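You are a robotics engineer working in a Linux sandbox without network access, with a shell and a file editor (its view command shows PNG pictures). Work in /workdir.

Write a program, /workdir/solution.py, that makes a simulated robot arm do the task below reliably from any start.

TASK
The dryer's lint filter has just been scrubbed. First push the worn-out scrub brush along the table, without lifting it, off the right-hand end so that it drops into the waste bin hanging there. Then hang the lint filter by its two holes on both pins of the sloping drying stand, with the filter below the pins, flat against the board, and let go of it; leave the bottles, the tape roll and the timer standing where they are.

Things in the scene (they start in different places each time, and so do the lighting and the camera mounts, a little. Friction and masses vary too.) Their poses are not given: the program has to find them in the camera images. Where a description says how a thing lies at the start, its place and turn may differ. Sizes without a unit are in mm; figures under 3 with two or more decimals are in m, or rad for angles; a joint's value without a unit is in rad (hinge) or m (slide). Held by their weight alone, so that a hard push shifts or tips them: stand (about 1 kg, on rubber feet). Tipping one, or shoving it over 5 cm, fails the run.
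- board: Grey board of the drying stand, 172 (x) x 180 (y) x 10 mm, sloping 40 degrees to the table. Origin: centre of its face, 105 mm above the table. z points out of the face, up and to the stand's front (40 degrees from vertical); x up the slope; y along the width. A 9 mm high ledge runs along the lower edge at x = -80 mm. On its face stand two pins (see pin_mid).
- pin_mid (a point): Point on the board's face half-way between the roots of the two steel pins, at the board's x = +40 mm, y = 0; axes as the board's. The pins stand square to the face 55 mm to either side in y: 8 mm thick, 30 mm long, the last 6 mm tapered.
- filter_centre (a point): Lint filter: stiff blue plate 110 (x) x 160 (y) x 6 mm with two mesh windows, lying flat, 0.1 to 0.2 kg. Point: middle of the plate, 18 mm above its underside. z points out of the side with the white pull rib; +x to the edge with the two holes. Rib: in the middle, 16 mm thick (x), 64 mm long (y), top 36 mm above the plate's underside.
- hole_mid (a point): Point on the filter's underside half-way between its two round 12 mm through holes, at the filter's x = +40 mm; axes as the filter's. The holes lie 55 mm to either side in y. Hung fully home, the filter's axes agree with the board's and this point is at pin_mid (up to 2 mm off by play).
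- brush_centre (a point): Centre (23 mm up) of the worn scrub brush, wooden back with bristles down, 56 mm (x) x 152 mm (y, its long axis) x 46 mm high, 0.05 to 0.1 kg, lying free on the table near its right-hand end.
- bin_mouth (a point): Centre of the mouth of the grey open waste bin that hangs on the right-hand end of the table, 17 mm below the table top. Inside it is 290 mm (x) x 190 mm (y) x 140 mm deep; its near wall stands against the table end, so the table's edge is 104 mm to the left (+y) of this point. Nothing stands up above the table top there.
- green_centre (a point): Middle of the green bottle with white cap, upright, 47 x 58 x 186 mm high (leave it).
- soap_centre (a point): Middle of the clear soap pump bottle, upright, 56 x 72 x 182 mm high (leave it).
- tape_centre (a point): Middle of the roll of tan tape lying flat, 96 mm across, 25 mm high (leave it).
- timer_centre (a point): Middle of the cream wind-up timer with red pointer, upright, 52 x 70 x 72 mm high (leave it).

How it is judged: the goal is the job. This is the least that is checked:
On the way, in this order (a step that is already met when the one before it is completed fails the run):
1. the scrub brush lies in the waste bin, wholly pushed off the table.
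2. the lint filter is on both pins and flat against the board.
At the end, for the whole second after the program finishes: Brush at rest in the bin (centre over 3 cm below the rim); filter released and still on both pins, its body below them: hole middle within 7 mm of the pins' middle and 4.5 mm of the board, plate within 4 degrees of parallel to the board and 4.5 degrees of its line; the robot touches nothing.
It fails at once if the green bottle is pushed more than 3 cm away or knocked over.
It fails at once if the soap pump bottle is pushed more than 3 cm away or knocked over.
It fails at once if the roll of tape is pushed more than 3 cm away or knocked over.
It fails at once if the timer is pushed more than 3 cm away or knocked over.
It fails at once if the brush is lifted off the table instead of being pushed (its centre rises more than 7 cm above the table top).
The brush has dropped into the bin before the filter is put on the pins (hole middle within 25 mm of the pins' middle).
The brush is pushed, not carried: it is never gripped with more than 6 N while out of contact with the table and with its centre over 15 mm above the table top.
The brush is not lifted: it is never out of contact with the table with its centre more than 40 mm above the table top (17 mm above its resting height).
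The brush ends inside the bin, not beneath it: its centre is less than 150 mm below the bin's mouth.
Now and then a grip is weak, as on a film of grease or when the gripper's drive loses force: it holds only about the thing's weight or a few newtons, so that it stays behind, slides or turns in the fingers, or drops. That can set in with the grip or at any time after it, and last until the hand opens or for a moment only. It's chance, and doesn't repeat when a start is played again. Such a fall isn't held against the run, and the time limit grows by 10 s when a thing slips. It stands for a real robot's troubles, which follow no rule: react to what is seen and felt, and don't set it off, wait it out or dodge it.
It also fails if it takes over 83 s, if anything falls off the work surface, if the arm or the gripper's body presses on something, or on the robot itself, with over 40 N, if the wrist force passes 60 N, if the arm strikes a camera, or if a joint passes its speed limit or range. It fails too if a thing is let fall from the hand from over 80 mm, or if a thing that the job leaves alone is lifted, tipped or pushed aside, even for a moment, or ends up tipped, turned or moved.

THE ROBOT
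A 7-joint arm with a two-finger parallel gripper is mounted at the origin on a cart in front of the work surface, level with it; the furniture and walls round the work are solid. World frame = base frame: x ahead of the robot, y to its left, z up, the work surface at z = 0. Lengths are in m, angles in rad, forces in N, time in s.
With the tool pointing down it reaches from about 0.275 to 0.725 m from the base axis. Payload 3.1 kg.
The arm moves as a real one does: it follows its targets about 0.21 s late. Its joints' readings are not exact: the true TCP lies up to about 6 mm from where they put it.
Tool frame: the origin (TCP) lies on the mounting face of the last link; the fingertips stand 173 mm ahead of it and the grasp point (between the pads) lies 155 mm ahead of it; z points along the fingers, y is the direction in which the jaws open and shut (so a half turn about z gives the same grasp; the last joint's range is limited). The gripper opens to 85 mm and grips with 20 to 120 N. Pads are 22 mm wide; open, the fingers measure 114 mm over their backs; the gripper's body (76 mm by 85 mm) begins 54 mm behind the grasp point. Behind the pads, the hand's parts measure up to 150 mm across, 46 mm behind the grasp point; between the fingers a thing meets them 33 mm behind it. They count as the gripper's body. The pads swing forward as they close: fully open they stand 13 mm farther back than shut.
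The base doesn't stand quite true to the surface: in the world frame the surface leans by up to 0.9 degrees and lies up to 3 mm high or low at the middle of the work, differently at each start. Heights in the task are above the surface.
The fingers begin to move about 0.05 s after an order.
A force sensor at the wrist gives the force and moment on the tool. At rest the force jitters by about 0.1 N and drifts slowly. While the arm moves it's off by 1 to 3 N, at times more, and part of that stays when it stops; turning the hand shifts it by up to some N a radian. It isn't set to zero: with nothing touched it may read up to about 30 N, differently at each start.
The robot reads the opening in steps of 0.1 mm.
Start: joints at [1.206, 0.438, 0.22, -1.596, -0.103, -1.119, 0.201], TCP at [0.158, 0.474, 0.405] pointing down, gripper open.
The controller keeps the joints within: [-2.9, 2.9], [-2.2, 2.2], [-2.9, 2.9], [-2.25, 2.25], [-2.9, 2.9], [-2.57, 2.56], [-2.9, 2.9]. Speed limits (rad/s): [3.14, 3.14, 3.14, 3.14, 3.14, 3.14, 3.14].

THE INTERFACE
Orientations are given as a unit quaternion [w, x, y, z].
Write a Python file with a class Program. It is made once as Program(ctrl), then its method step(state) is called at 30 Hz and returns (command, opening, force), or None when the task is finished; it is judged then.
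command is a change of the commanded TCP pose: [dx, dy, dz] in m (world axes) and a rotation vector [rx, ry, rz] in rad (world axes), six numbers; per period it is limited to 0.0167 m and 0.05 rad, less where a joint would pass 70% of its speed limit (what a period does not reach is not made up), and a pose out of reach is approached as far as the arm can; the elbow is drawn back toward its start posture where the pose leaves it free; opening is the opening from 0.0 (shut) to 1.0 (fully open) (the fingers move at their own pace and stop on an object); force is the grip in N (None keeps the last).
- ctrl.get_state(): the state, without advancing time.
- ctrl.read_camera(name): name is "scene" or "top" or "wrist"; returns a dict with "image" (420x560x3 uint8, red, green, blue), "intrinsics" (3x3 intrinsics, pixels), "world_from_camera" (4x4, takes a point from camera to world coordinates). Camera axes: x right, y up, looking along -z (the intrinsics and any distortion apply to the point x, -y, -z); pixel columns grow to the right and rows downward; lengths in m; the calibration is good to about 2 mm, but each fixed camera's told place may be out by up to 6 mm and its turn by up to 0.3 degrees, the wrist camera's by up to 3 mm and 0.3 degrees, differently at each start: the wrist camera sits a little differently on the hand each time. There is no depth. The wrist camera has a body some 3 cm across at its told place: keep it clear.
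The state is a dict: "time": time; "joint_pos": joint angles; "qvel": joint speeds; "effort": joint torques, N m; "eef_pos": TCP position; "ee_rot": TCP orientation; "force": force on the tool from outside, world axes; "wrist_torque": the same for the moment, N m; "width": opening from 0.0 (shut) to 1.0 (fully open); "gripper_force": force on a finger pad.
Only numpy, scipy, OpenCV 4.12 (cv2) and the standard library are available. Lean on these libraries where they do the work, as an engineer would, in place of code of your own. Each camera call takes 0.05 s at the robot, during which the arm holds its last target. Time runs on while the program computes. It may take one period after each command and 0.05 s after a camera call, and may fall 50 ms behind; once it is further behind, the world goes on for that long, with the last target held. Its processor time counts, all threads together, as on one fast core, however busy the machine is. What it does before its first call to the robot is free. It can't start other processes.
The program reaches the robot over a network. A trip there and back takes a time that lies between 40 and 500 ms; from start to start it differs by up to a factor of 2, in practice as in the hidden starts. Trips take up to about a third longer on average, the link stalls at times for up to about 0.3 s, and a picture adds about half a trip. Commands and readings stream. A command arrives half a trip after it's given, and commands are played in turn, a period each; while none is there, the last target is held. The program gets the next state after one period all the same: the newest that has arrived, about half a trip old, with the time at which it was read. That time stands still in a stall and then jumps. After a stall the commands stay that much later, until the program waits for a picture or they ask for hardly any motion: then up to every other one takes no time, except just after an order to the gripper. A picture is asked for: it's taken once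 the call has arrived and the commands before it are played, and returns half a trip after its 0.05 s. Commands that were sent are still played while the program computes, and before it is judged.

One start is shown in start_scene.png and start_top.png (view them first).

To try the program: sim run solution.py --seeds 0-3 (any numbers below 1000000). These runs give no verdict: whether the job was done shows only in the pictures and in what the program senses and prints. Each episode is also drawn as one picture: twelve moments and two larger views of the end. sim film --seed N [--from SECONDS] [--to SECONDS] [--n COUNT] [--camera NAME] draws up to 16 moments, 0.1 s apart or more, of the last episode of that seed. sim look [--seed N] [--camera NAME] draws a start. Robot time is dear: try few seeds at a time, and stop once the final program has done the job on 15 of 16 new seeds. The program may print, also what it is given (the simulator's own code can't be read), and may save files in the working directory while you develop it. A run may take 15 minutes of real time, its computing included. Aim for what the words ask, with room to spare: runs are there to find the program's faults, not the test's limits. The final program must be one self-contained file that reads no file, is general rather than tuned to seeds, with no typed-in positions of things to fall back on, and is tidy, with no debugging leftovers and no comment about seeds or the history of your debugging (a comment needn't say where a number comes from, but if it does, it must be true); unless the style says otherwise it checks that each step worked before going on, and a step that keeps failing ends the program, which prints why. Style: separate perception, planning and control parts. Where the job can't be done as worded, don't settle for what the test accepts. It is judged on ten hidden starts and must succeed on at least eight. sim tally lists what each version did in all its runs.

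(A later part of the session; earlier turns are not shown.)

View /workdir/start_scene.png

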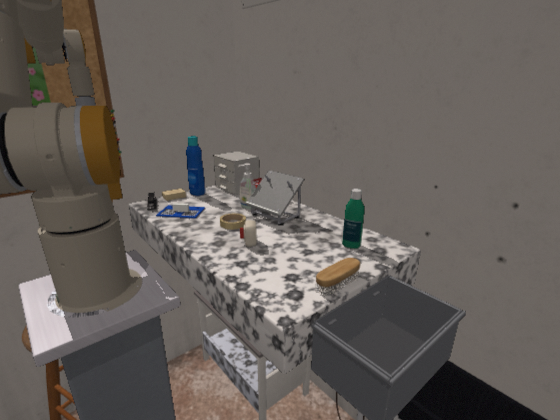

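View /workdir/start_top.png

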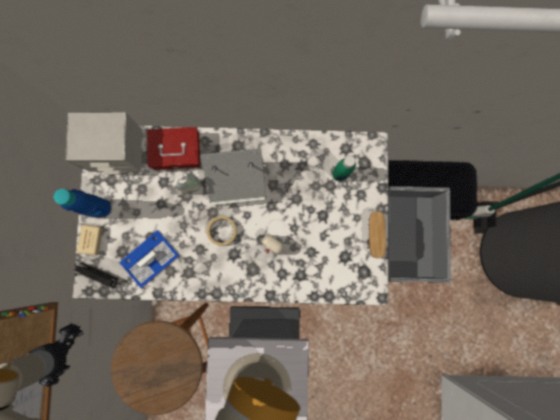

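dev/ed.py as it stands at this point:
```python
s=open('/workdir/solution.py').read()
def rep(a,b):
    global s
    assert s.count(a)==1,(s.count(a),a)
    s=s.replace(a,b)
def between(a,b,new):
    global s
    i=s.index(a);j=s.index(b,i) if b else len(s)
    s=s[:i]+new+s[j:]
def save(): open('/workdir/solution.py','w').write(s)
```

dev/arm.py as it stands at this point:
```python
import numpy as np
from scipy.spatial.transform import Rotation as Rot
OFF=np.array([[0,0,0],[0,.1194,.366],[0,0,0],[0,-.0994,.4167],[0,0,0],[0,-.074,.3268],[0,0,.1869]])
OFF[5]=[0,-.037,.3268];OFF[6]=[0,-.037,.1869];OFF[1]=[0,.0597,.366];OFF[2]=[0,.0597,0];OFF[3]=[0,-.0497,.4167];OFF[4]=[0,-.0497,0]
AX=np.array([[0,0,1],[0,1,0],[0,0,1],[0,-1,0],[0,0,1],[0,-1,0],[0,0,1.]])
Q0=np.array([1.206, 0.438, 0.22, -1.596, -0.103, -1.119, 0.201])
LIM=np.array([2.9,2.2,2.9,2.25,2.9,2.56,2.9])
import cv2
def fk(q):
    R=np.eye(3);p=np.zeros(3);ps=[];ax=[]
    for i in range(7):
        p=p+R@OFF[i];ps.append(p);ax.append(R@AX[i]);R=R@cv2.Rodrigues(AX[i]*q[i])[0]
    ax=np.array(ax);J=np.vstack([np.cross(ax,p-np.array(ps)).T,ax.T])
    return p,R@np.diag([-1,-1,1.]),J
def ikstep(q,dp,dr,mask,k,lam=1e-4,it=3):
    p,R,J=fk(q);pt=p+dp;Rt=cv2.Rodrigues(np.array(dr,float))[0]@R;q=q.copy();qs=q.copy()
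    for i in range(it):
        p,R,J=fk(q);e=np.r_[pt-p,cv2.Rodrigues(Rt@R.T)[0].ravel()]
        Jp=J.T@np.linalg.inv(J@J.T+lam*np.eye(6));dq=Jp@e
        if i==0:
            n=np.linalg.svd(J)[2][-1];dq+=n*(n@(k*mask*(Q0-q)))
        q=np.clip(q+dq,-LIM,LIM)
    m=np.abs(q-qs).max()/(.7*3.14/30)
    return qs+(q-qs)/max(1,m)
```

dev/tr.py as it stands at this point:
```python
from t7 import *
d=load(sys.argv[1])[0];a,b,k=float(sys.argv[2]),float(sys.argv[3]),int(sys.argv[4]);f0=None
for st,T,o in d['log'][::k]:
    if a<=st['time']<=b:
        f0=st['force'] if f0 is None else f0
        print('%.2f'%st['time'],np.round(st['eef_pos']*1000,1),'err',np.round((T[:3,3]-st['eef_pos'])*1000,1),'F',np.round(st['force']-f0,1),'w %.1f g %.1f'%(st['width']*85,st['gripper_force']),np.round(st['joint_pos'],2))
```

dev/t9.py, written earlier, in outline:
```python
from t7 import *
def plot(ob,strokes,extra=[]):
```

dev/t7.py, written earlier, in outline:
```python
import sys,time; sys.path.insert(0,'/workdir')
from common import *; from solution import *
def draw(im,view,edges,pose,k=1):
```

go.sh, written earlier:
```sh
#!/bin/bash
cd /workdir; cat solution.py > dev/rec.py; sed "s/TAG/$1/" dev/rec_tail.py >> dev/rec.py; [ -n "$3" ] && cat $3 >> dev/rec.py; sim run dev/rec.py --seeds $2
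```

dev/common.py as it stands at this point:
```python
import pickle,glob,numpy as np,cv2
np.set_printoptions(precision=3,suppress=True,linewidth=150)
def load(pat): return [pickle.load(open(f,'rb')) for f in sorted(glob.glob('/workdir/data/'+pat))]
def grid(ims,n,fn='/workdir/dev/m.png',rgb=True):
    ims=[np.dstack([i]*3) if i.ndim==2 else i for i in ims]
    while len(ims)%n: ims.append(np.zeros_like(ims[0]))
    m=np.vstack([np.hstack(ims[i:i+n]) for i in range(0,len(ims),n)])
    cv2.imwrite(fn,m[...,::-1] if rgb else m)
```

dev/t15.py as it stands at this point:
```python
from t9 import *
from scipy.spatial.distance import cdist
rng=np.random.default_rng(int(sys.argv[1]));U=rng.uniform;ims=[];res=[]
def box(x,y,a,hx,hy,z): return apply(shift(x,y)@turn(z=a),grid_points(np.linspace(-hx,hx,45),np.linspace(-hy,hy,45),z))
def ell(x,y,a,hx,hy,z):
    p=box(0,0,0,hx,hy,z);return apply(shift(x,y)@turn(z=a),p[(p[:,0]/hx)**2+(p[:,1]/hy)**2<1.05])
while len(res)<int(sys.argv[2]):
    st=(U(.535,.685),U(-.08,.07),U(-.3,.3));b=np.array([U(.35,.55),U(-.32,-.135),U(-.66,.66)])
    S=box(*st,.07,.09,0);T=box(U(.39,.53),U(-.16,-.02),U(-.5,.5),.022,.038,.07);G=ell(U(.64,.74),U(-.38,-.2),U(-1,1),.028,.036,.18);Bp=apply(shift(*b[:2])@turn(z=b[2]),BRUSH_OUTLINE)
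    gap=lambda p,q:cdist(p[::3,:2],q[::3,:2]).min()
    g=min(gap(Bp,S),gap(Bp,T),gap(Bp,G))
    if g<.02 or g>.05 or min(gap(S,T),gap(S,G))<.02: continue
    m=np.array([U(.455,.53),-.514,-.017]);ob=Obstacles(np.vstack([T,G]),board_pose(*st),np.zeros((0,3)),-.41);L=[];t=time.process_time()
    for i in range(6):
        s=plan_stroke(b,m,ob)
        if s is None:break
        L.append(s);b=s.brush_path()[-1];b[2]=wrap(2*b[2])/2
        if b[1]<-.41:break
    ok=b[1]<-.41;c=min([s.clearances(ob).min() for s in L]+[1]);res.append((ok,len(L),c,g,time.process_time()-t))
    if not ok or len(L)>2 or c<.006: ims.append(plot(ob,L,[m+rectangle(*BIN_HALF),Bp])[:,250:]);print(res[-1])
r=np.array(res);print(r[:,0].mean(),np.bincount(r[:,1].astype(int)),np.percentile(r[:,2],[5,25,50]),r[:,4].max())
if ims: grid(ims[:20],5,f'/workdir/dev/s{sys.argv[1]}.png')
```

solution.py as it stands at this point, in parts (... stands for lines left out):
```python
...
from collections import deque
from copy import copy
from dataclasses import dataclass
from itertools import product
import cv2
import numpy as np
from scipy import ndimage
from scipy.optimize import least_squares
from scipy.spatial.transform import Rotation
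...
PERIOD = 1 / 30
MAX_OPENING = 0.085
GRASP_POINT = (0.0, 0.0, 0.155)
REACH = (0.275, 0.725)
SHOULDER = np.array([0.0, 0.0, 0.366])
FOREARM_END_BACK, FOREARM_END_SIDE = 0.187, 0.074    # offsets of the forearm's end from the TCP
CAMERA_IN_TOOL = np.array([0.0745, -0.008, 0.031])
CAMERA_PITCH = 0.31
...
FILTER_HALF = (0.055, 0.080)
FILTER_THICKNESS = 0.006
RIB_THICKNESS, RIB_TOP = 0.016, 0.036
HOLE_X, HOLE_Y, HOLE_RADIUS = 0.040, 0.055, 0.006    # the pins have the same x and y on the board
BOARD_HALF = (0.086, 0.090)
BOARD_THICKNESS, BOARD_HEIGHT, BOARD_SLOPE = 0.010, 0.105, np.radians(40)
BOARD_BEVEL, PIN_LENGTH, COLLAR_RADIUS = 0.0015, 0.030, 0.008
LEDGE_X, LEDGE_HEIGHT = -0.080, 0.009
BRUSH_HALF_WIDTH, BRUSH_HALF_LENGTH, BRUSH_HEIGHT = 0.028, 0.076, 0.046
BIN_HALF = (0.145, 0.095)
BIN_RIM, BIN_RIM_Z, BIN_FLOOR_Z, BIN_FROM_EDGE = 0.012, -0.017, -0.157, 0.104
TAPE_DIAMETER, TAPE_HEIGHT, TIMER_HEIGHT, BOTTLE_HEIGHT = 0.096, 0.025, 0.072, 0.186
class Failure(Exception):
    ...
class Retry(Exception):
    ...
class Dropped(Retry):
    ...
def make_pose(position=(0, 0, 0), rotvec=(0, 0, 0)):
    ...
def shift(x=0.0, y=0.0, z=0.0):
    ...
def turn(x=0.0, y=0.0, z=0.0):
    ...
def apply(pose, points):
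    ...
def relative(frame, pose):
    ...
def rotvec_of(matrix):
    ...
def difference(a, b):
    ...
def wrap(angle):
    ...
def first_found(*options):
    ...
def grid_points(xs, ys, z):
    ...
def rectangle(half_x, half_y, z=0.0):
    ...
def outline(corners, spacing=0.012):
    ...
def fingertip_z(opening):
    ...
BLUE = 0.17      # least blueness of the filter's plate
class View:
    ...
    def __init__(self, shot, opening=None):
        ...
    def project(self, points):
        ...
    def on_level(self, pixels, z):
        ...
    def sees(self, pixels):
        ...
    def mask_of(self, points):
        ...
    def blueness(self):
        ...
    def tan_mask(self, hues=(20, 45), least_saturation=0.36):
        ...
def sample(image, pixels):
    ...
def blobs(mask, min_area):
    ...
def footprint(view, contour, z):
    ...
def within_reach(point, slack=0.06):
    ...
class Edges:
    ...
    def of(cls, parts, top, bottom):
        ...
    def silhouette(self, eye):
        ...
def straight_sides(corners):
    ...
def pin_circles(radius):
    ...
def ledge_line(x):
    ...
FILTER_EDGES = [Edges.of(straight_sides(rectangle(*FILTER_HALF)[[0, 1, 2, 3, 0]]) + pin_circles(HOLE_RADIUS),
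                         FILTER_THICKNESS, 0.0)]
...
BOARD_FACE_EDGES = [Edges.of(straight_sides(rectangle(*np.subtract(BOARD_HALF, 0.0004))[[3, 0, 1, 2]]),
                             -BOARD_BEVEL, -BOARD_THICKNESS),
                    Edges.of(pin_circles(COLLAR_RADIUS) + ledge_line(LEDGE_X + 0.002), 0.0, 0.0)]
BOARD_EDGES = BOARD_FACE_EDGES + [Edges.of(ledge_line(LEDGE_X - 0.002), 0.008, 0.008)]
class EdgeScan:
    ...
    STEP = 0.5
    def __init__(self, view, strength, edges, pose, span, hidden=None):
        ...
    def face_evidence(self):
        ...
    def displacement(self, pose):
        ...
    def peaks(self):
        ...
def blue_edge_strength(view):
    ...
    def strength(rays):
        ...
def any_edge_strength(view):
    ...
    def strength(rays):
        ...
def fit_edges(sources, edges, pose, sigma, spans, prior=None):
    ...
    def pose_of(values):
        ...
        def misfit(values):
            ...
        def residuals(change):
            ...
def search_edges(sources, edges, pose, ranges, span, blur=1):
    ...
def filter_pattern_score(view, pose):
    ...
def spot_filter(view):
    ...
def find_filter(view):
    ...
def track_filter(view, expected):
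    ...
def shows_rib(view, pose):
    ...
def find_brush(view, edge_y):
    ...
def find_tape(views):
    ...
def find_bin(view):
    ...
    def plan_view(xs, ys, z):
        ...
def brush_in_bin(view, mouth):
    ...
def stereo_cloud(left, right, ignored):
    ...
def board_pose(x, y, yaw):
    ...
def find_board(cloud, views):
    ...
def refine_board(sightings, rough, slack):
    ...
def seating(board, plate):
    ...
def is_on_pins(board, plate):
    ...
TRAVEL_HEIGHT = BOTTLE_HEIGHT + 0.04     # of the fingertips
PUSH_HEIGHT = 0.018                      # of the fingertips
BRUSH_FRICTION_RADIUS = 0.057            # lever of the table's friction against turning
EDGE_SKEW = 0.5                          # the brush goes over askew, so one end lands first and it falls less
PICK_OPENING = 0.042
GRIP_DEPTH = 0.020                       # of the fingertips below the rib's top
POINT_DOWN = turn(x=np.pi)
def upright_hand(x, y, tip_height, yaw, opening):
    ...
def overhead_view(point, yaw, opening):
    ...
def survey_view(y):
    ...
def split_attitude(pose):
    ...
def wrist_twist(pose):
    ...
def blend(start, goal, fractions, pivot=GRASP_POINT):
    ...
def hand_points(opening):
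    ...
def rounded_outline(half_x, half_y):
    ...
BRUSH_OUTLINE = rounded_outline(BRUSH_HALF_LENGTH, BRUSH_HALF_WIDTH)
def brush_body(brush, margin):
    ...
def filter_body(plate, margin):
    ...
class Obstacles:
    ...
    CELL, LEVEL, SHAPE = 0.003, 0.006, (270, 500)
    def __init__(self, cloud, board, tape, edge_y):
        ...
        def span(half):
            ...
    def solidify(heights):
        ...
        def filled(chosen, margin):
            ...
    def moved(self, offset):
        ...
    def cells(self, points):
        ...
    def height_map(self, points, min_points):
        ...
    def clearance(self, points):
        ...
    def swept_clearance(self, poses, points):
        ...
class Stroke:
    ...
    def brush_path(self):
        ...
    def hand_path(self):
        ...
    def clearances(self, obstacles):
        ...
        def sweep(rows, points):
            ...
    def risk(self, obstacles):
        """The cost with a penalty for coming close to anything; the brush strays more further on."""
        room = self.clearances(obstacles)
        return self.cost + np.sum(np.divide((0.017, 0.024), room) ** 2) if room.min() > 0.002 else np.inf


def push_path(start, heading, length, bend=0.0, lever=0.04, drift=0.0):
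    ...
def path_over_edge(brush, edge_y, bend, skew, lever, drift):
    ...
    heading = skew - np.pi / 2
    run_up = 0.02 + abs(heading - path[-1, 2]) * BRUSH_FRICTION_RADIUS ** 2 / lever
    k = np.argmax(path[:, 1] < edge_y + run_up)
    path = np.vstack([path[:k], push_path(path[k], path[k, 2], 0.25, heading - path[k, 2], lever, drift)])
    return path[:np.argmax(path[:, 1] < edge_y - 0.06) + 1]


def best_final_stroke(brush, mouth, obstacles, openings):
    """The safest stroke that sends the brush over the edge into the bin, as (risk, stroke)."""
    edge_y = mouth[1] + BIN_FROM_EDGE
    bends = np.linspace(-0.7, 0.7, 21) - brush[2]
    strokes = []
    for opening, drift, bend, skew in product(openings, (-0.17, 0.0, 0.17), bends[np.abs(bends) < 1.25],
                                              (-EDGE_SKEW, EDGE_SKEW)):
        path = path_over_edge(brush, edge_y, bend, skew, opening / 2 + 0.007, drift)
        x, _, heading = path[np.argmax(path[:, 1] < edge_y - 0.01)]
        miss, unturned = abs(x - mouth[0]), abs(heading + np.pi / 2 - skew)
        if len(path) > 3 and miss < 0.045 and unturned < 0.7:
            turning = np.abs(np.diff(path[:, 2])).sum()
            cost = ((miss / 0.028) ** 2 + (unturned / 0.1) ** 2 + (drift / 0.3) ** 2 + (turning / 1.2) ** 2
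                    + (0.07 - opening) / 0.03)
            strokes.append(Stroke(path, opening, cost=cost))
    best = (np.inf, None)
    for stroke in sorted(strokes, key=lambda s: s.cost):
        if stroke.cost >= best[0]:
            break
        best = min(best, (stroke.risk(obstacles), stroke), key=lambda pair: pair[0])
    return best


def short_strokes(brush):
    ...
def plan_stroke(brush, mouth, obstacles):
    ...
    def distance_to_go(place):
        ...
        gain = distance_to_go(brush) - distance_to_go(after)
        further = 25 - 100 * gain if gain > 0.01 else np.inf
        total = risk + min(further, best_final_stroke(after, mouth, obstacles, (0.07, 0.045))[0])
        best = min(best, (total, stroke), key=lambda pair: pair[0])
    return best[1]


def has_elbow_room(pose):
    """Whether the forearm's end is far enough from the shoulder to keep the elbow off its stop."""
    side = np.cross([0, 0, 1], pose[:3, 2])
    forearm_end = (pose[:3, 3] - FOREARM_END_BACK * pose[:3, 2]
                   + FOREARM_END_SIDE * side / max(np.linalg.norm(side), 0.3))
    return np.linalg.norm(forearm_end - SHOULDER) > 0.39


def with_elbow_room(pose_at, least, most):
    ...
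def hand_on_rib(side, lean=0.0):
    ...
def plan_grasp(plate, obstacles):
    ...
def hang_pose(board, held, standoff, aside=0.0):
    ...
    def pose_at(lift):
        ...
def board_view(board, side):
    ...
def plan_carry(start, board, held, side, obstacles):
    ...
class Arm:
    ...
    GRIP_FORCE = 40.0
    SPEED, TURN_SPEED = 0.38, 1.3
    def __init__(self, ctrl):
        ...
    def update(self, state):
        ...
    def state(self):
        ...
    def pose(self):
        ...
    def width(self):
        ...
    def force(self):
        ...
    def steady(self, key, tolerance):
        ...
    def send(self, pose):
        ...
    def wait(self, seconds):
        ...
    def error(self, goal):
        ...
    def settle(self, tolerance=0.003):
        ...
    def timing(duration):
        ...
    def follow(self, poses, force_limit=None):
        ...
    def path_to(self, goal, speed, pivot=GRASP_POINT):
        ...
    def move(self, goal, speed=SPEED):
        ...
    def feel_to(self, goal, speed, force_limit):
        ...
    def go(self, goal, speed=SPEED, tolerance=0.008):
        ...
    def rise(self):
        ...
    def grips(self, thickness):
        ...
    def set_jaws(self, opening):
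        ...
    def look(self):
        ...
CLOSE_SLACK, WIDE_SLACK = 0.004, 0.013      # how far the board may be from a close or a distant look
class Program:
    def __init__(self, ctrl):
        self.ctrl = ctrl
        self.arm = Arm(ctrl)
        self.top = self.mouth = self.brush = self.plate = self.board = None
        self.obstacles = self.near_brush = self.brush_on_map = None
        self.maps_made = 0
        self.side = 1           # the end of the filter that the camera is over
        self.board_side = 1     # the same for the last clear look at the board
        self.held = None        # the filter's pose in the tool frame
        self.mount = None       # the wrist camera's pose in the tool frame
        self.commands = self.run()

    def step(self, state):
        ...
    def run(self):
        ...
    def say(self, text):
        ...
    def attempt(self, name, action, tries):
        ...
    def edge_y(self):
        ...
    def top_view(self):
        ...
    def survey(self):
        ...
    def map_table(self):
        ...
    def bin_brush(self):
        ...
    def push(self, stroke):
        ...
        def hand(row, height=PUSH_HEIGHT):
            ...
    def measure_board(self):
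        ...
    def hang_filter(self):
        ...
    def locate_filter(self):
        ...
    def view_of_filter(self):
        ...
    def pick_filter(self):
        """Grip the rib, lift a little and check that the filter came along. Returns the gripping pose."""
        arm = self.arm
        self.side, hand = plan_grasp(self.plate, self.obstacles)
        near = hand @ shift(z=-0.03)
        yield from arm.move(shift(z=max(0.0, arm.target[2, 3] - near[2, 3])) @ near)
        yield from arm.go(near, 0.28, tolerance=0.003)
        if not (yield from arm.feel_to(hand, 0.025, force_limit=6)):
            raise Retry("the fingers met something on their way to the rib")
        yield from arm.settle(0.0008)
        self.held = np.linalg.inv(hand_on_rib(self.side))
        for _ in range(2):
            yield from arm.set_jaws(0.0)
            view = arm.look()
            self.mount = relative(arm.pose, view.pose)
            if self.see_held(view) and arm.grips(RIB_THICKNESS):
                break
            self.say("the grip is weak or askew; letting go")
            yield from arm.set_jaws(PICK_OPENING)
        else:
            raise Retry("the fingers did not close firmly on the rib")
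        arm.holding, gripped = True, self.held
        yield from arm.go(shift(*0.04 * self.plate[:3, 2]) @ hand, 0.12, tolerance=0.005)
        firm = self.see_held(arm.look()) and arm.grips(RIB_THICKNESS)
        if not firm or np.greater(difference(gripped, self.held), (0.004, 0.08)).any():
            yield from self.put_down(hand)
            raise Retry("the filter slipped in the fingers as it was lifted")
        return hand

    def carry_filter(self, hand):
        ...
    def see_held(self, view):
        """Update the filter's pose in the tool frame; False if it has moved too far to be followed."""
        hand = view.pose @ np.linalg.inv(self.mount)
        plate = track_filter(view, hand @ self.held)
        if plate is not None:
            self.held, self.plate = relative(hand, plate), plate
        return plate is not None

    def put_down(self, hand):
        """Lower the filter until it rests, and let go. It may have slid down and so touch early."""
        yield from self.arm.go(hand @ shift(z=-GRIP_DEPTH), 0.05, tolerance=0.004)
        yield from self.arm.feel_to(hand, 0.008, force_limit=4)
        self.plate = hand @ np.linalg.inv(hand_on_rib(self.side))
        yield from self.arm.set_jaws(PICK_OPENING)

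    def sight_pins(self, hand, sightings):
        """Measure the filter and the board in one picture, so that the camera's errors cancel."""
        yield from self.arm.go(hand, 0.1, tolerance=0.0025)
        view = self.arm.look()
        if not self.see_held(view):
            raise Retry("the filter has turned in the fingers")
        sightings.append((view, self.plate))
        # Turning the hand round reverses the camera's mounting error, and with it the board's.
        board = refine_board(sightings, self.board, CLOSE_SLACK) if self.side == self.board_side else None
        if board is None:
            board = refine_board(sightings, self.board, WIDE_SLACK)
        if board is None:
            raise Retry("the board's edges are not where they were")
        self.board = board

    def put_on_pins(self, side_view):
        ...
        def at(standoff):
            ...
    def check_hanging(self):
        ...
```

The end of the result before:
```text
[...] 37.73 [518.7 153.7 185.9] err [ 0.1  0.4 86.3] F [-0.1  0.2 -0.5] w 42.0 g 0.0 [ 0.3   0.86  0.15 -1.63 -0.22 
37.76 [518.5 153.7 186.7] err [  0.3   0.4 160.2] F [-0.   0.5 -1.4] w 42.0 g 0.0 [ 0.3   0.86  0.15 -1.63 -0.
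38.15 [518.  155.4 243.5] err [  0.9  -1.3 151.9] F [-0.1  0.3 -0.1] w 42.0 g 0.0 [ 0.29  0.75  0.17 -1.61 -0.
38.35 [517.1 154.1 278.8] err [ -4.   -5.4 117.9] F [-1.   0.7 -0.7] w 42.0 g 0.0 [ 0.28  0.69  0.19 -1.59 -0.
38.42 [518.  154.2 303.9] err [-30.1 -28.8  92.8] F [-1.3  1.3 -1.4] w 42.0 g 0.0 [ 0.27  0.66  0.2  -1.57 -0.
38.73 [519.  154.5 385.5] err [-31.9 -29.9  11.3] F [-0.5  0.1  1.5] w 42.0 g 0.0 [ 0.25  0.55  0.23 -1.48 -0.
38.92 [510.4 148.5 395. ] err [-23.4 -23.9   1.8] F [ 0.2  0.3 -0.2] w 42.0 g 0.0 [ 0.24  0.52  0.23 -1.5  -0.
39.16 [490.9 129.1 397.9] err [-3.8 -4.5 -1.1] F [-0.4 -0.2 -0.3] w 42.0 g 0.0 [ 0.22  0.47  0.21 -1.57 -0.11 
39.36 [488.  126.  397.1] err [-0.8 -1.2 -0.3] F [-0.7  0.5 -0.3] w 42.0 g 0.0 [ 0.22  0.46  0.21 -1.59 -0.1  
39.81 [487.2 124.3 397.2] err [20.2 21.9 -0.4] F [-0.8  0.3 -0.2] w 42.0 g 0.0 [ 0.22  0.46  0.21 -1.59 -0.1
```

```bash
cd /workdir/dev && python3 - <<'E'
from ed import *
between('    def put_down(self, hand):','    def sight_pins','''    def put_down(self, hand):
        """Let go of the filter just above where it was gripped, allowing for its slip in the fingers."""
        arm = self.arm
        yield from arm.go(hand @ shift(z=-GRIP_DEPTH), 0.05, tolerance=0.004)
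        if self.see_held(arm.look()):
            sag = -apply(relative(self.gripped, self.held), rectangle(*FILTER_HALF))[:, 2].min()
            yield from arm.feel_to(hand @ shift(z=-0.003 - max(0.0, sag)), 0.01, force_limit=3)
        self.plate = hand @ self.gripped
        yield from arm.set_jaws(PICK_OPENING)

''')
rep('arm.holding, gripped = True, self.held','arm.holding, self.gripped = True, self.held')
rep('difference(gripped, self.held)','difference(self.gripped, self.held)')
rep('''        self.mount = None ''','''        self.gripped = None     # the same when the fingers had just closed
        self.mount = None ''')
save()
E
cd ..; cat > dev/slip.py <<'E'

_Rec=Program
class Program(_Rec):
    """sets the filter down again once, as after a slip, then ends"""
    def run(s):
        yield from s.attempt("survey", s.survey, 2)
        yield from s.locate_filter()
        hand = yield from s.pick_filter()
        yield from s.put_down(hand)
        s.say('put down')
        yield from s.locate_filter()
        hand = yield from s.pick_filter()
        s.say('picked again')
        yield from s.put_down(hand)
E
dev/go.sh s2 100 dev/slip.py; cd dev; python3 tr.py 's2_*' 14 21 8 | cut -c1-90; sim tally | tail -2
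```

```text
seed 100: ran (33.95 s, 0.34 s of it while the program computed)
  peaks (forces smoothed over 0.04 s; joint_speed as a share of its limit): {'wrist_N': 7.93, 'joint_speed': 0.36}
  printed:
    [ 20.1 s] put down
    [ 28.2 s] picked again
    /workdir/data/s2_222170360.pkl
seed 100 drawn, picture: /workdir/pics/film_51_100.png
1 run
14.08 [517.9 155.  185.2] err [-0.2 -0.  -0.5] F [0. 0. 0.] w 15.2 g 38.8 [ 0.3   0.86  0.
14.66 [517.9 155.  185.2] err [-0.3  0.1  4.8] F [-0.3 -1.1 -0.3] w 15.2 g 39.2 [ 0.3   0.
14.91 [517.9 155.  185.3] err [-1.1  1.3 33.9] F [ 0.2 -2.  -0.2] w 15.2 g 38.9 [ 0.3   0.
15.19 [516.5 156.6 206. ] err [ 0.3 -0.1 18.5] F [ 0.5 -0.5 -7.6] w 15.2 g 39.0 [ 0.3   0.
15.47 [516.5 157.6 222.6] err [ 0.3 -1.1  1.8] F [ 0.7 -0.6 -7.8] w 15.2 g 39.0 [ 0.3   0.
15.96 [516.6 156.5 224.2] err [ 0.2 -0.1 -3. ] F [ 0.8 -0.6 -7.7] w 15.2 g 39.0 [ 0.3   0.
16.23 [516.6 156.5 224.3] err [  0.2  -0.6 -15.2] F [ 0.9 -0.6 -7.4] w 15.2 g 39.0 [ 0.3  
16.49 [517.8 157.4 214.9] err [ -1.   -1.7 -10.4] F [ 0.8 -0.  -7.5] w 15.2 g 39.0 [ 0.3  
16.76 [517.4 154.6 205.7] err [-0.6  1.1 -1.3] F [ 0.7 -0.9 -7.7] w 15.2 g 39.0 [ 0.3   0.
17.03 [517.1 155.4 204.8] err [-0.2  0.4 -0.3] F [ 0.4 -0.7 -7.3] w 15.2 g 39.0 [ 0.3   0.
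17.53 [516.8 155.8 204.4] err [ 0.1 -0.1 -1.6] F [ 0.7 -0.8 -7.5] w 15.2 g 39.0 [ 0.3   0.
17.80 [516.8 155.8 203.5] err [ 0.1 -0.2 -3.2] F [ 0.9 -0.5 -7.2] w 15.2 g 39.0 [ 0.3   0.
18.07 [516.8 155.7 201.1] err [ 0.1 -0.2 -3.4] F [ 0.6 -0.3 -7.1] w 15.2 g 39.0 [ 0.3   0.
18.33 [516.7 155.6 198.4] err [ 0.2 -0.1 -3.4] F [ 0.7 -0.9 -7.8] w 15.2 g 39.0 [ 0.3   0.
18.60 [516.8 155.5 195.8] err [ 0.1 -0.1 -3.4] F [ 0.4 -0.9 -7.4] w 15.2 g 39.0 [ 0.3   0.
18.86 [516.8 155.5 193.3] err [ 0.1 -0.1 -3.5] F [ 0.5 -0.7 -7.4] w 15.2 g 39.0 [ 0.3   0.
19.12 [516.9 155.4 190.9] err [ 0.1 -0.1 -3.3] F [ 0.6 -0.7 -7.7] w 15.2 g 39.0 [ 0.3   0.
19.40 [516.8 155.3 188.3] err [ 0.1 -0.1 -0.8] F [ 0.8 -0.5 -7.7] w 15.2 g 39.0 [ 0.3   0.
19.67 [516.8 155.3 187.5] err [ 0.1 -0.  -0. ] F [ 0.6 -0.4 -7.4] w 15.2 g 39.0 [ 0.3   0.
19.93 [516.9 155.2 187.6] err [ 0.1  0.1 -0.1] F [ 0.9 -0.7 -5.5] w 34.5 g 0.0 [ 0.3   0.8
20.17 [516.9 155.2 187.6] err [0.1 0.1 3.9] F [ 0.7 -0.5 -5.9] w 42.0 g 0.0 [ 0.3   0.85  
20.46 [516.8 155.1 187.6] err [ 0.1  0.1 86. ] F [ 0.4 -0.5 -5.9] w 42.0 g 0.0 [ 0.3   0.8
20.73 [513.8 156.3 233.6] err [  3.1  -1.  137.2] F [ 0.7  0.1 -6.8] w 42.0 g 0.0 [ 0.3   
21.00 [516.  156.6 327.3] err [ 0.  -2.1 69.4] F [ 0.4 -0.4 -6.4] w 42.0 g 0.0 [ 0.28  0.6
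version 16, dev/rec.py: 1 runs, on seeds 100; peak wrist force 8 N, highest fall 0 mm, largest shift of a thing to be left alone 0 mm
The program as it stands hasn't run.
```

```bash
cd /workdir; md5sum solution.py; sim run solution.py --seeds 200-203; sim tally | tail -1; cat > dev/ends.py <<'E'
import sys,glob,cv2,numpy as np
ims=[]
for s in range(int(sys.argv[1]),int(sys.argv[2])+1):
    im=cv2.imread(sorted(glob.glob(f'/workdir/pics/film_*_{s}.png'))[-1])[675:]
    im=cv2.resize(im,None,fx=.8,fy=.8,interpolation=cv2.INTER_AREA);cv2.putText(im,str(s),(5,50),0,1,(0,0,255),2);ims.append(im)
cv2.imwrite('/workdir/dev/m.png',np.vstack([np.hstack(ims[i:i+2]) for i in range(0,len(ims),2)]))
E
python3 dev/ends.py 200 203
```

View /workdir/dev/m.png

```text
4b838285d3009082993a664393c998e4  solution.py
seed 200: ran (58.43 s, 1.34 s of it while the program computed)
  peaks (forces smoothed over 0.04 s; joint_speed as a share of its limit): {'wrist_N': 8.94, 'joint_speed': 0.51}
  printed:
    [ 21.1 s] the brush is in the bin
    [ 35.5 s] hang the filter: the filter slipped in the fingers as it was lifted
    [ 57.0 s] the holes are 2.3 mm off the pins and -1.6 mm above the board; the plate is 0.9 degrees off parallel
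    [ 57.0 s] done: the brush is in the bin and the filter hangs on both pins
seed 201: ran (50.13 s, 0.74 s of it while the program computed)
  peaks (forces smoothed over 0.04 s; joint_speed as a share of its limit): {'wrist_N': 7.43, 'joint_speed': 0.52}
  printed:
    [ 20.8 s] the brush is in the bin
    [ 31.8 s] the grip is weak or askew; letting go
    [ 48.8 s] the holes are 2.2 mm off the pins and -0.0 mm above the board; the plate is 0.8 degrees off parallel
    [ 48.8 s] done: the brush is in the bin and the filter hangs on both pins
seed 202: ran (48.78 s, 0.72 s of it while the program computed)
  peaks (forces smoothed over 0.04 s; joint_speed as a share of its limit): {'wrist_N': 7.77, 'joint_speed': 0.44}
  printed:
    [ 20.6 s] the brush is in the bin
    [ 47.4 s] the holes are 2.4 mm off the pins and -0.8 mm above the board; the plate is 0.8 degrees off parallel
    [ 47.4 s] done: the brush is in the bin and the filter hangs on both pins
seed 203: ran (49.42 s, 2.44 s of it while the program computed)
  peaks (forces smoothed over 0.04 s; joint_speed as a share of its limit): {'wrist_N': 2.26, 'joint_speed': 0.51}
  printed:
    [ 26.2 s] push the brush into the bin: no stroke clears the things round the brush
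    [ 36.8 s] push the brush into the bin: no stroke clears the things round the brush
    [ 47.5 s] push the brush into the bin: no stroke clears the things round the brush
    [ 47.5 s] stopped: could not push the brush into the bin in 3 tries
seed 200 drawn, picture: /workdir/pics/film_55_200.png
seed 201 drawn, picture: /workdir/pics/film_55_201.png
seed 202 drawn, picture: /workdir/pics/film_55_202.png
seed 203 drawn, picture: /workdir/pics/film_55_203.png
4 run
version 17, solution.py as it stands: 4 runs, on seeds 200-203; peak wrist force 9 N, highest fall 58 mm, largest shift of a thing to be left alone 0 mm
```

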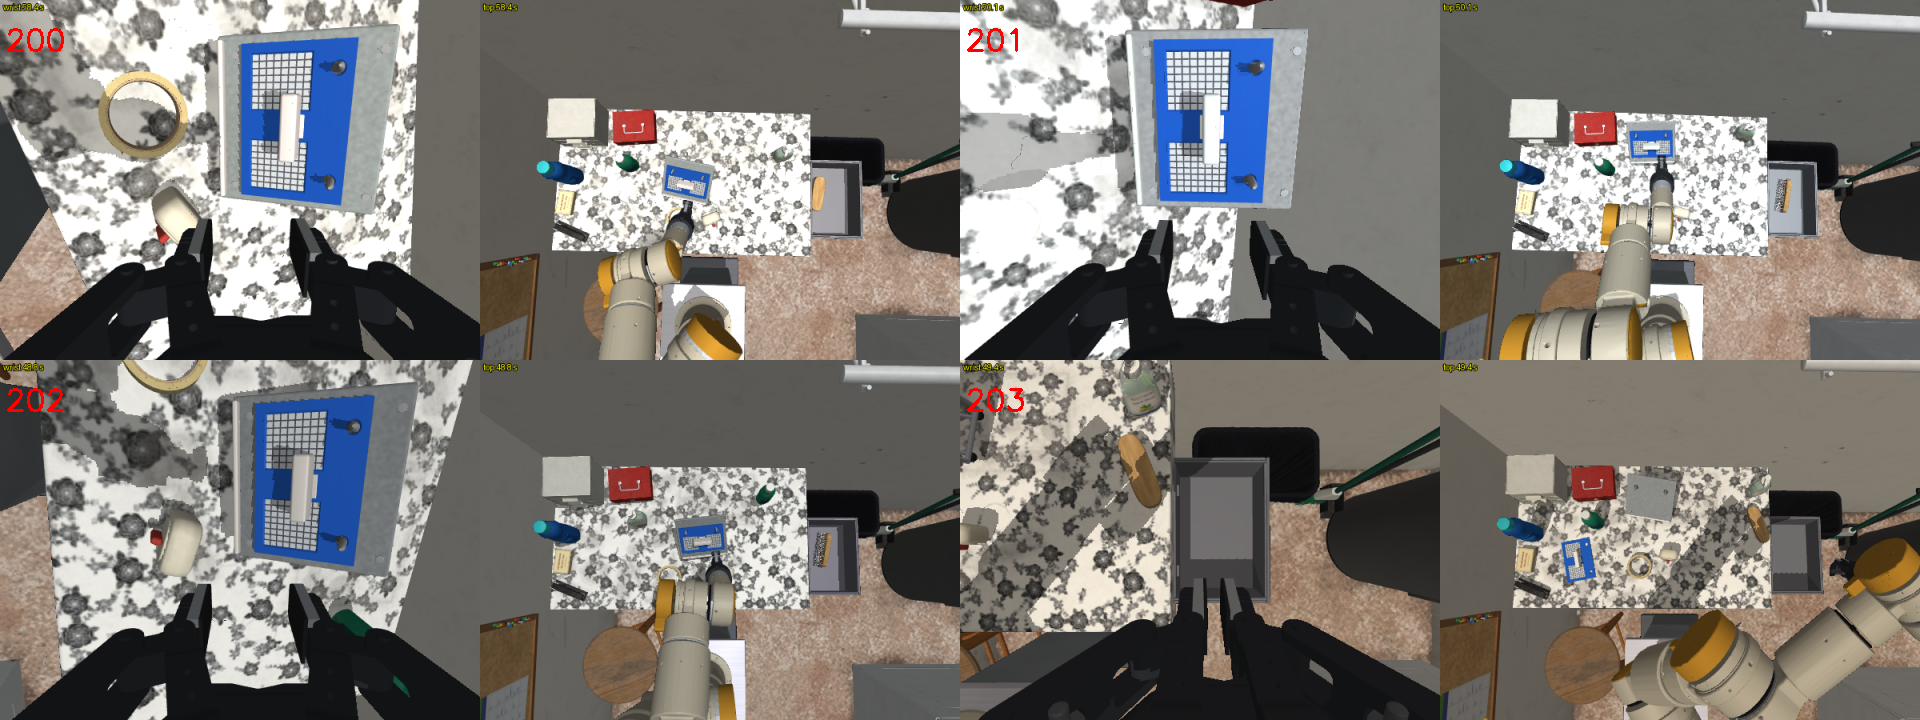

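View /workdir/pics/film_55_203.png

```bash
cd /workdir; sim film --seed 203 --from 8 --to 19 --n 16 --camera top
```

View /workdir/pics/part_8_203.png

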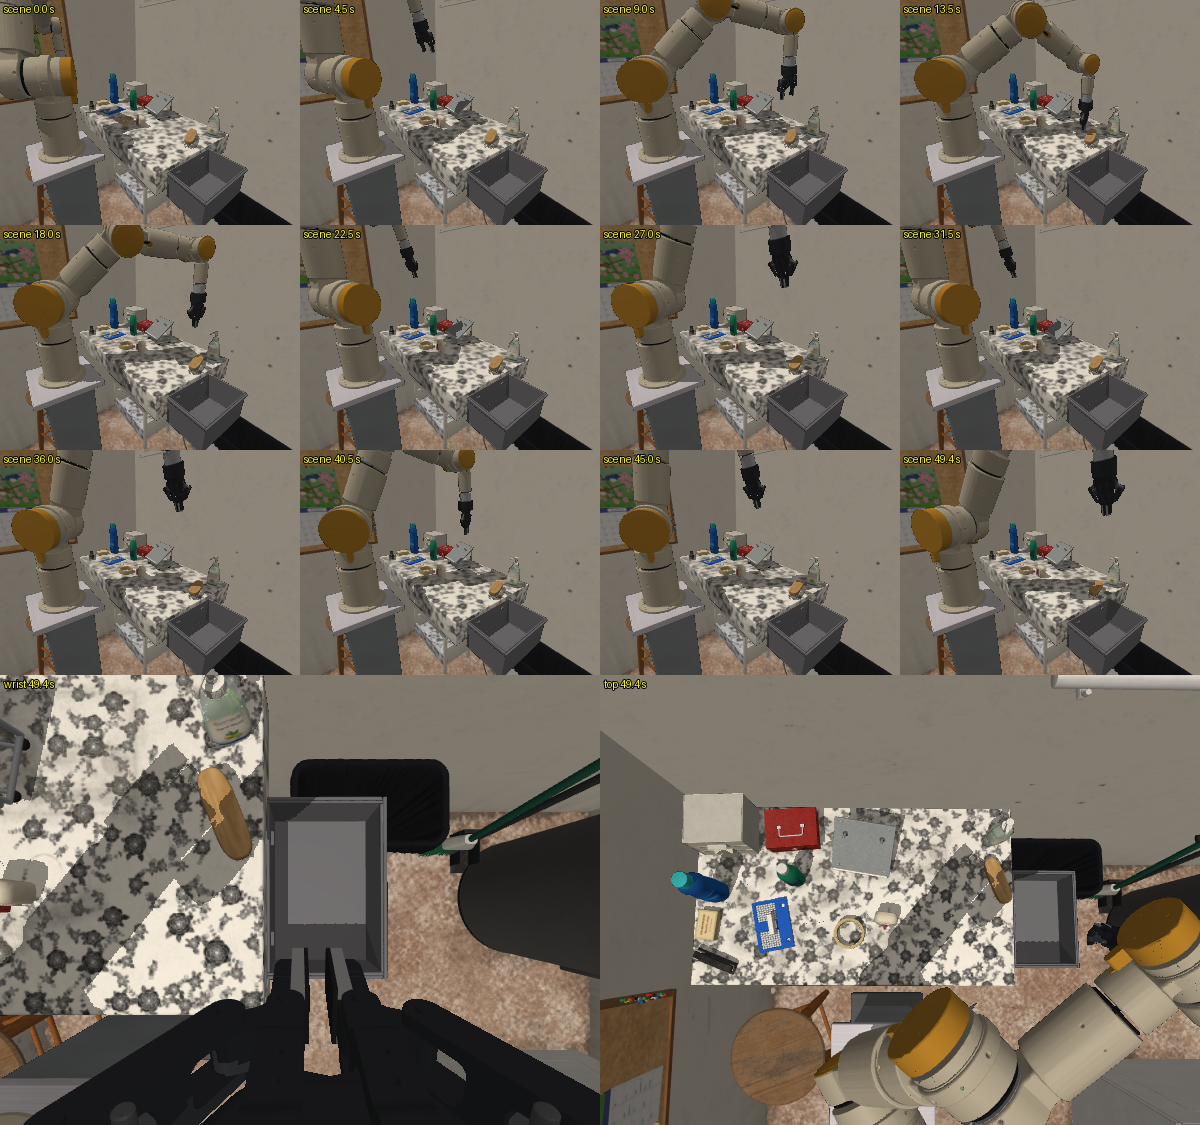

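```text
picture: /workdir/pics/part_8_203.png
```

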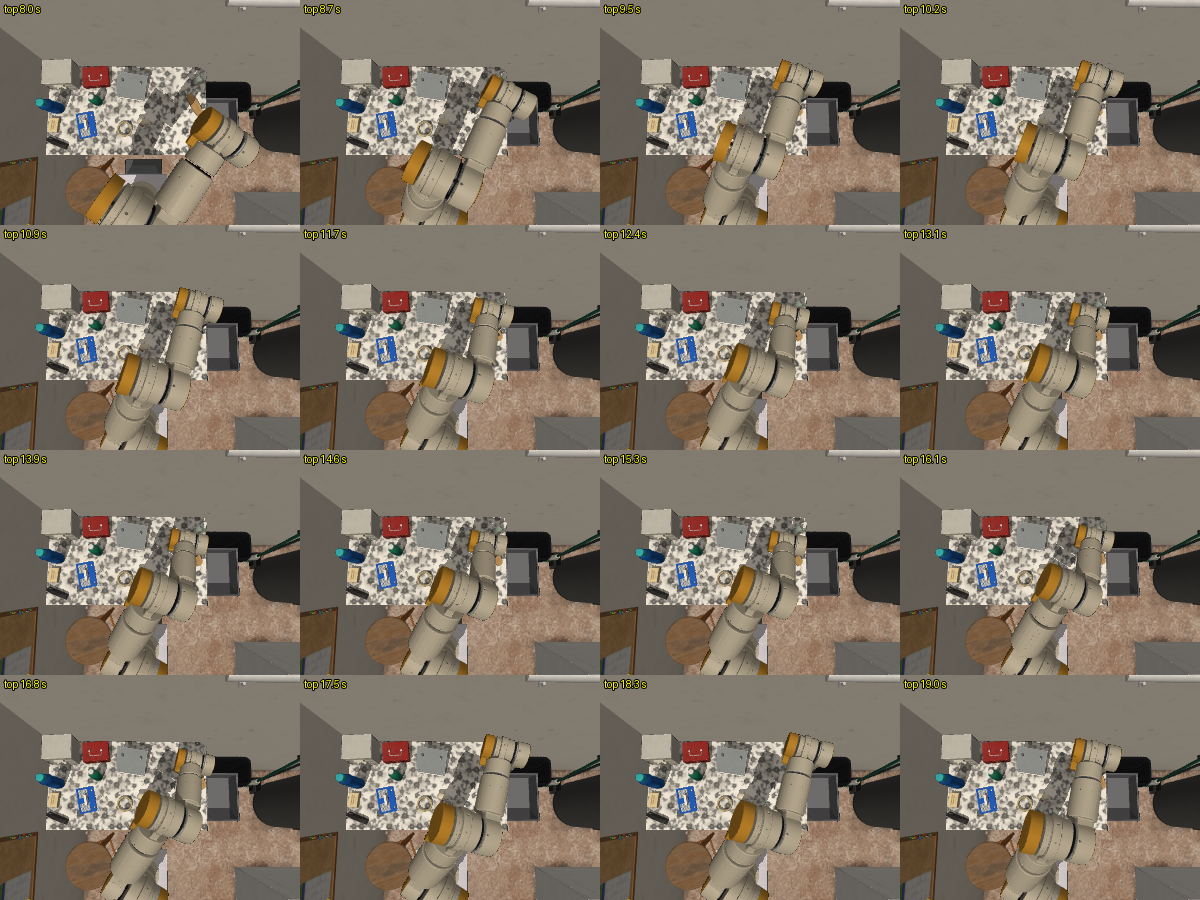

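```bash
cd /workdir; cat > dev/surv.py <<'E'

_Rec=Program
class Program(_Rec):
    def run(s):
        yield from s.attempt("survey", s.survey, 2)
E
dev/go.sh v1 203 dev/surv.py; cd dev; export OMP_NUM_THREADS=1 OPENBLAS_NUM_THREADS=1; cat > t17.py <<'E'
from t9 import *
d=load('v1_*')[0];V=[View(p,.085) for p in d['pics'][1:5]];top=View(d['pics'][0])
m=find_bin(top);e=m[1]+.104;f=find_filter(V[0]);b=find_brush(V[3],e);ig=[brush_body(b,.012),filter_body(f,.012)];c=np.vstack([stereo_cloud(*V[:2],ig),stereo_cloud(*V[2:],ig)]);B=find_board(c,V+[top]);ob=Obstacles(c,B,find_tape(V[1:]),e)
print(m,b)
for s in list(short_strokes(b))[:8]: print(s.path[-1],s.clearances(ob),s.hand_path()[0],np.hypot(*s.hand_path()[0,:2]))
grid([replay(d,V,top)],1)
E
python3 t17.py; python3 - <<'E'
from t7 import *
R=[]
for d in load('d0_*')+load('r*')+load('p*'):
    v=View(d['top'] if 'top' in d else d['pics'][0]);m=find_bin(v);b=find_brush(v,m[1]+.104);R.append(np.r_[m[0],b])
print(np.unique(np.round(R,2),axis=0))
E
```

View /workdir/dev/m.png

```text
seed 203: ran (8.9 s, 0.35 s of it while the program computed)
  peaks (forces smoothed over 0.04 s; joint_speed as a share of its limit): {'wrist_N': 2.26, 'joint_speed': 0.42}
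  printed:
    /workdir/data/v1_222359977.pkl
seed 203 drawn, picture: /workdir/pics/film_56_203.png
1 run
[ 0.481 -0.509 -0.017] [ 0.578 -0.322  0.521]
[ 0.613 -0.302  0.521] [0.048 0.04 ] [ 0.495 -0.37   0.521] 0.6177626319600089
[ 0.641 -0.286  0.521] [0.048 0.035] [ 0.495 -0.37   0.521] 0.6177626319600089
[ 0.662 -0.274  0.521] [0.048 0.033] [ 0.495 -0.37   0.521] 0.6177626319600089
[ 0.689 -0.258  0.521] [0.048 0.028] [ 0.495 -0.37   0.521] 0.6177626319600089
[ 0.544 -0.342  3.663] [0.    0.017] [ 0.662 -0.274  3.663] 0.7160001762238792
[ 0.516 -0.358  3.663] [0.    0.017] [ 0.662 -0.274  3.663] 0.7160001762238792
[ 0.495 -0.37   3.663] [0.    0.017] [ 0.662 -0.274  3.663] 0.7160001762238792
[ 0.467 -0.386  3.663] [0.    0.017] [ 0.662 -0.274  3.663] 0.7160001762238792
 stroke 0.008 False 0.015 3.3 clr [0.044 0.032] [ 0.578 -0.322 -1.049] [ 0.593 -0.35  -1.197] t 0.91 1.57
none
board [0.669 0.067 0.106] [ -3.808 -39.896  -9.198] side 1 [array([0.449, 0.348, 0.064]), array([0.414, 0.254, 0.098]), array([0.597, 0.034, 0.184]), array([0.622, 0.029, 0.154])] lift 2.3
[[ 0.46  0.43 -0.19  0.14]
 [ 0.46  0.44 -0.29  0.38]
 [ 0.47  0.47 -0.26  0.06]
 [ 0.47  0.49 -0.17  0.57]
 [ 0.48  0.36 -0.31  0.08]
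 [ 0.48  0.47 -0.26  0.14]
 [ 0.48  0.52 -0.19 -0.03]
 [ 0.49  0.38 -0.18  0.02]
 [ 0.49  0.43 -0.32  0.16]
 [ 0.49  0.45 -0.23  0.59]
 [ 0.49  0.47 -0.26  0.14]
 [ 0.49  0.51 -0.21 -0.03]
 [ 0.49  0.54 -0.16  0.55]
 [ 0.5   0.43 -0.32  0.16]
 [ 0.5   0.44 -0.14  0.38]
 [ 0.5   0.46 -0.27  0.18]
 [ 0.5   0.54 -0.17 -0.03]
 [ 0.51  0.4  -0.19  0.47]
 [ 0.51  0.43 -0.21 -0.04]
 [ 0.51  0.51 -0.3  -0.26]
 [ 0.52  0.4  -0.16 -0.66]
 [ 0.52  0.43 -0.28 -0.06]]
```

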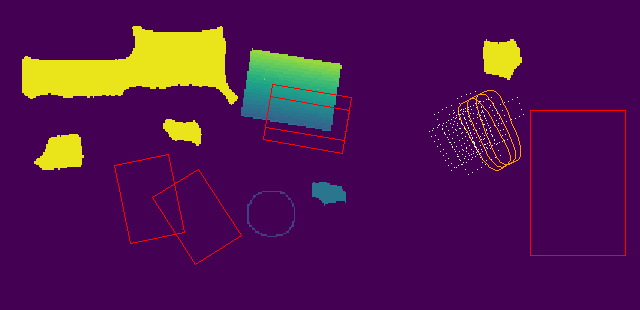

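```bash
cd /workdir/dev; export OMP_NUM_THREADS=1 OPENBLAS_NUM_THREADS=1; cp ../solution.py sol_v17.py
sed -e 's/U(.35,.55),U(-.32,-.135),U(-.66,.66)/U(.34,.61),U(-.335,-.135),U(-.7,.7)/' -e 's/g>.05/g>float(sys.argv[3])/' -e 's/,.028,.036,.18)/,.032,.04,.18)/' t15.py > t18.py
(python3 t18.py 1 100 1 > o1 & python3 t18.py 2 100 .05 > o2 & wait; tail -qn1 o1 o2)
python3 - <<'E'
from ed import *
between('def best_final_stroke','def has_elbow_room','''def best_final_stroke(brush, mouth, obstacles, ceiling=np.inf, rough=False):
    """The safest stroke that sends the brush over the edge into the bin, as (risk, stroke).

    Returns (ceiling, None) if no stroke's risk is lower. A rough search tries fewer strokes.
    """
    edge_y = mouth[1] + BIN_FROM_EDGE
    openings, drifts = ((0.07, 0.045), (0.0,)) if rough else ((0.07, 0.055, 0.04), (-0.17, 0.0, 0.17))
    bends = np.linspace(-0.7, 0.7, 11 if rough else 21) - brush[2]
    strokes = []
    for opening, drift, bend, skew in product(openings, drifts, bends[np.abs(bends) < 1.25], (-EDGE_SKEW, EDGE_SKEW)):
        path = path_over_edge(brush, edge_y, bend, skew, opening / 2 + 0.007, drift)
        x, _, heading = path[np.argmax(path[:, 1] < edge_y - 0.01)]
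        miss, unturned = abs(x - mouth[0]), abs(heading + np.pi / 2 - skew)
        if len(path) > 3 and miss < 0.055 and unturned < 0.7:
            turning = np.abs(np.diff(path[:, 2])).sum()
            cost = ((miss / 0.028) ** 2 + (unturned / 0.1) ** 2 + (drift / 0.3) ** 2 + (turning / 1.2) ** 2
                    + (0.07 - opening) / 0.03)
            strokes.append(Stroke(path, opening, cost=cost))
    best = (ceiling, None)
    for stroke in sorted(strokes, key=lambda s: s.cost):
        if stroke.cost >= best[0]:
            break
        best = min(best, (stroke.risk(obstacles), stroke), key=lambda pair: pair[0])
    return best


def short_strokes(brush):
    """Strokes that only move the brush to a better place: endways, square on, or swinging it about one end."""
    for along in (brush[2], brush[2] + np.pi):
        square = along - np.pi / 2
        for length in (0.04, 0.07, 0.10, 0.13):
            yield Stroke(push_path(brush, along, length), 0.024, endways=True, cost=2.5)
        for opening, bend in product((0.016, 0.03, 0.045), (-0.4, 0, 0.4)):
            path = push_path(brush, square, 0.056, bend, opening / 2 + 0.007)
            yield Stroke(path, opening, cost=2.5 + 0.01 / opening)
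        for offset, length in product(np.r_[-0.055:-0.01:0.01, 0.015:0.06:0.01], (0.032, 0.056)):
            path = push_path(brush, square, length, -0.7 * np.sign(offset), abs(offset))
            yield Stroke(path, 0.008, offset=offset, cost=3 + 20 * abs(offset))


def plan_stroke(brush, mouth, obstacles):
    """The next stroke: straight into the bin if that is safe, or else one that prepares for it."""
    edge_y = mouth[1] + BIN_FROM_EDGE

    def awkwardness(place):
        """How far the brush is from lying square before the bin, with a run-up to the edge."""
        return np.abs(place - (mouth[0], edge_y + 0.12, 0.0)) @ (1.0, 0.7, 0.03)

    best = best_final_stroke(brush, mouth, obstacles)
    options = [(stroke.risk(obstacles), stroke) for stroke in short_strokes(brush)
               if stroke.cost < best[0] and stroke.path[-1, 1] > edge_y + 0.035]
    for risk, stroke in sorted(options, key=lambda pair: pair[0]):
        if risk >= best[0]:
            break
        after = stroke.brush_path()[-1]
        after[2] = wrap(2 * after[2]) / 2
        gain = awkwardness(brush) - awkwardness(after)
        further = 25 - 100 * gain if gain > 0.01 else np.inf
        total = risk + best_final_stroke(after, mouth, obstacles, further, rough=True)[0]
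        best = min(best, (total, stroke), key=lambda pair: pair[0])
    return best[1]


''')
rep('''        room = self.clearances(obstacles)
        return self.cost + np.sum(np.divide((0.017, 0.024), room) ** 2) if room.min() > 0.002 else np.inf
''','''        room, radii = self.clearances(obstacles), np.linalg.norm(self.hand_path()[:, :2], axis=1)
        if room.min() <= 0.002 or radii.min() < REACH[0] or radii.max() > REACH[1]:
            return np.inf
        return self.cost + np.sum(np.divide((0.017, 0.024), room) ** 2)
''')
save()
E
python3 t17.py | tail -4; (python3 t18.py 1 100 1 > o1 & python3 t18.py 2 100 .05 > o2 & python3 t15.py 3 80 > o3 & wait; tail -n12 o1 o2 o3)
```

```text
0.98 [ 1 71 28] [0.012 0.019 0.037] 7.059620977000009
0.86 [ 5 53 40  2] [0.008 0.016 0.019] 7.832495509000012
 stroke 0.045 False 0.0 2.72 clr [0.025 0.049] [ 0.578 -0.322  2.092] [ 0.561 -0.269  1.692] t 0.91 0.82
 stroke 0.045 False 0.0 2.72 clr [0.06 0.06] [ 0.561 -0.269  1.692] [ 0.567 -0.214  1.292] t 0.91 0.6
 stroke 0.045 False 0.0 2.72 clr [0.06 0.06] [ 0.567 -0.214  4.434] [ 0.551 -0.268  4.434] t 0.91 0.68
board [0.669 0.067 0.106] [ -3.808 -39.896  -9.198] side 1 [array([0.449, 0.348, 0.064]), array([0.414, 0.254, 0.098]), array([0.597, 0.034, 0.184]), array([0.622, 0.029, 0.154])] lift 2.3
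==> o1 <==
(np.False_, 0, 1, np.float64(0.027633255363124283), 1.2690769010000054)
(np.False_, 1, np.float32(0.003), np.float64(0.02093989295288008), 1.5189479459999973)
(np.False_, 0, 1, np.float64(0.03424200968123403), 1.4140959359999954)
0.97 [ 2 72 26] [0.012 0.019 0.039] 3.602087879999999

==> o2 <==
(np.False_, 0, 1, np.float64(0.03583449323472408), 1.497234874)
(np.False_, 0, 1, np.float64(0.044786834490955996), 1.0706679210000019)
(np.False_, 0, 1, np.float64(0.03126401993389737), 1.5245923820000016)
(np.True_, 3, np.float32(0.012), np.float64(0.02002277897196065), 4.668397835999997)
(np.False_, 0, 1, np.float64(0.03675853345453091), 0.48150241499999424)
(np.False_, 1, np.float32(0.015590699), np.float64(0.02880235763073456), 1.9171078210000019)
(np.False_, 0, 1, np.float64(0.03599946973859232), 1.3219187750000003)
(np.True_, 4, np.float32(0.0107907), np.float64(0.022018084762310056), 6.965545453999994)
(np.True_, 2, np.float32(0.0042), np.float64(0.020155991000504588), 1.8119613199999947)
0.94 [ 5 43 50  1  1] [0.009 0.016 0.019] 6.965545453999994

==> o3 <==
(np.True_, 2, np.float32(0.0042), np.float64(0.023229461622532147), 2.4712195200000053)
(np.True_, 2, np.float32(0.003), np.float64(0.021176190624159576), 2.1776092009999957)
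1.0 [ 0 38 42] [0.007 0.012 0.018] 5.494404922000001
```

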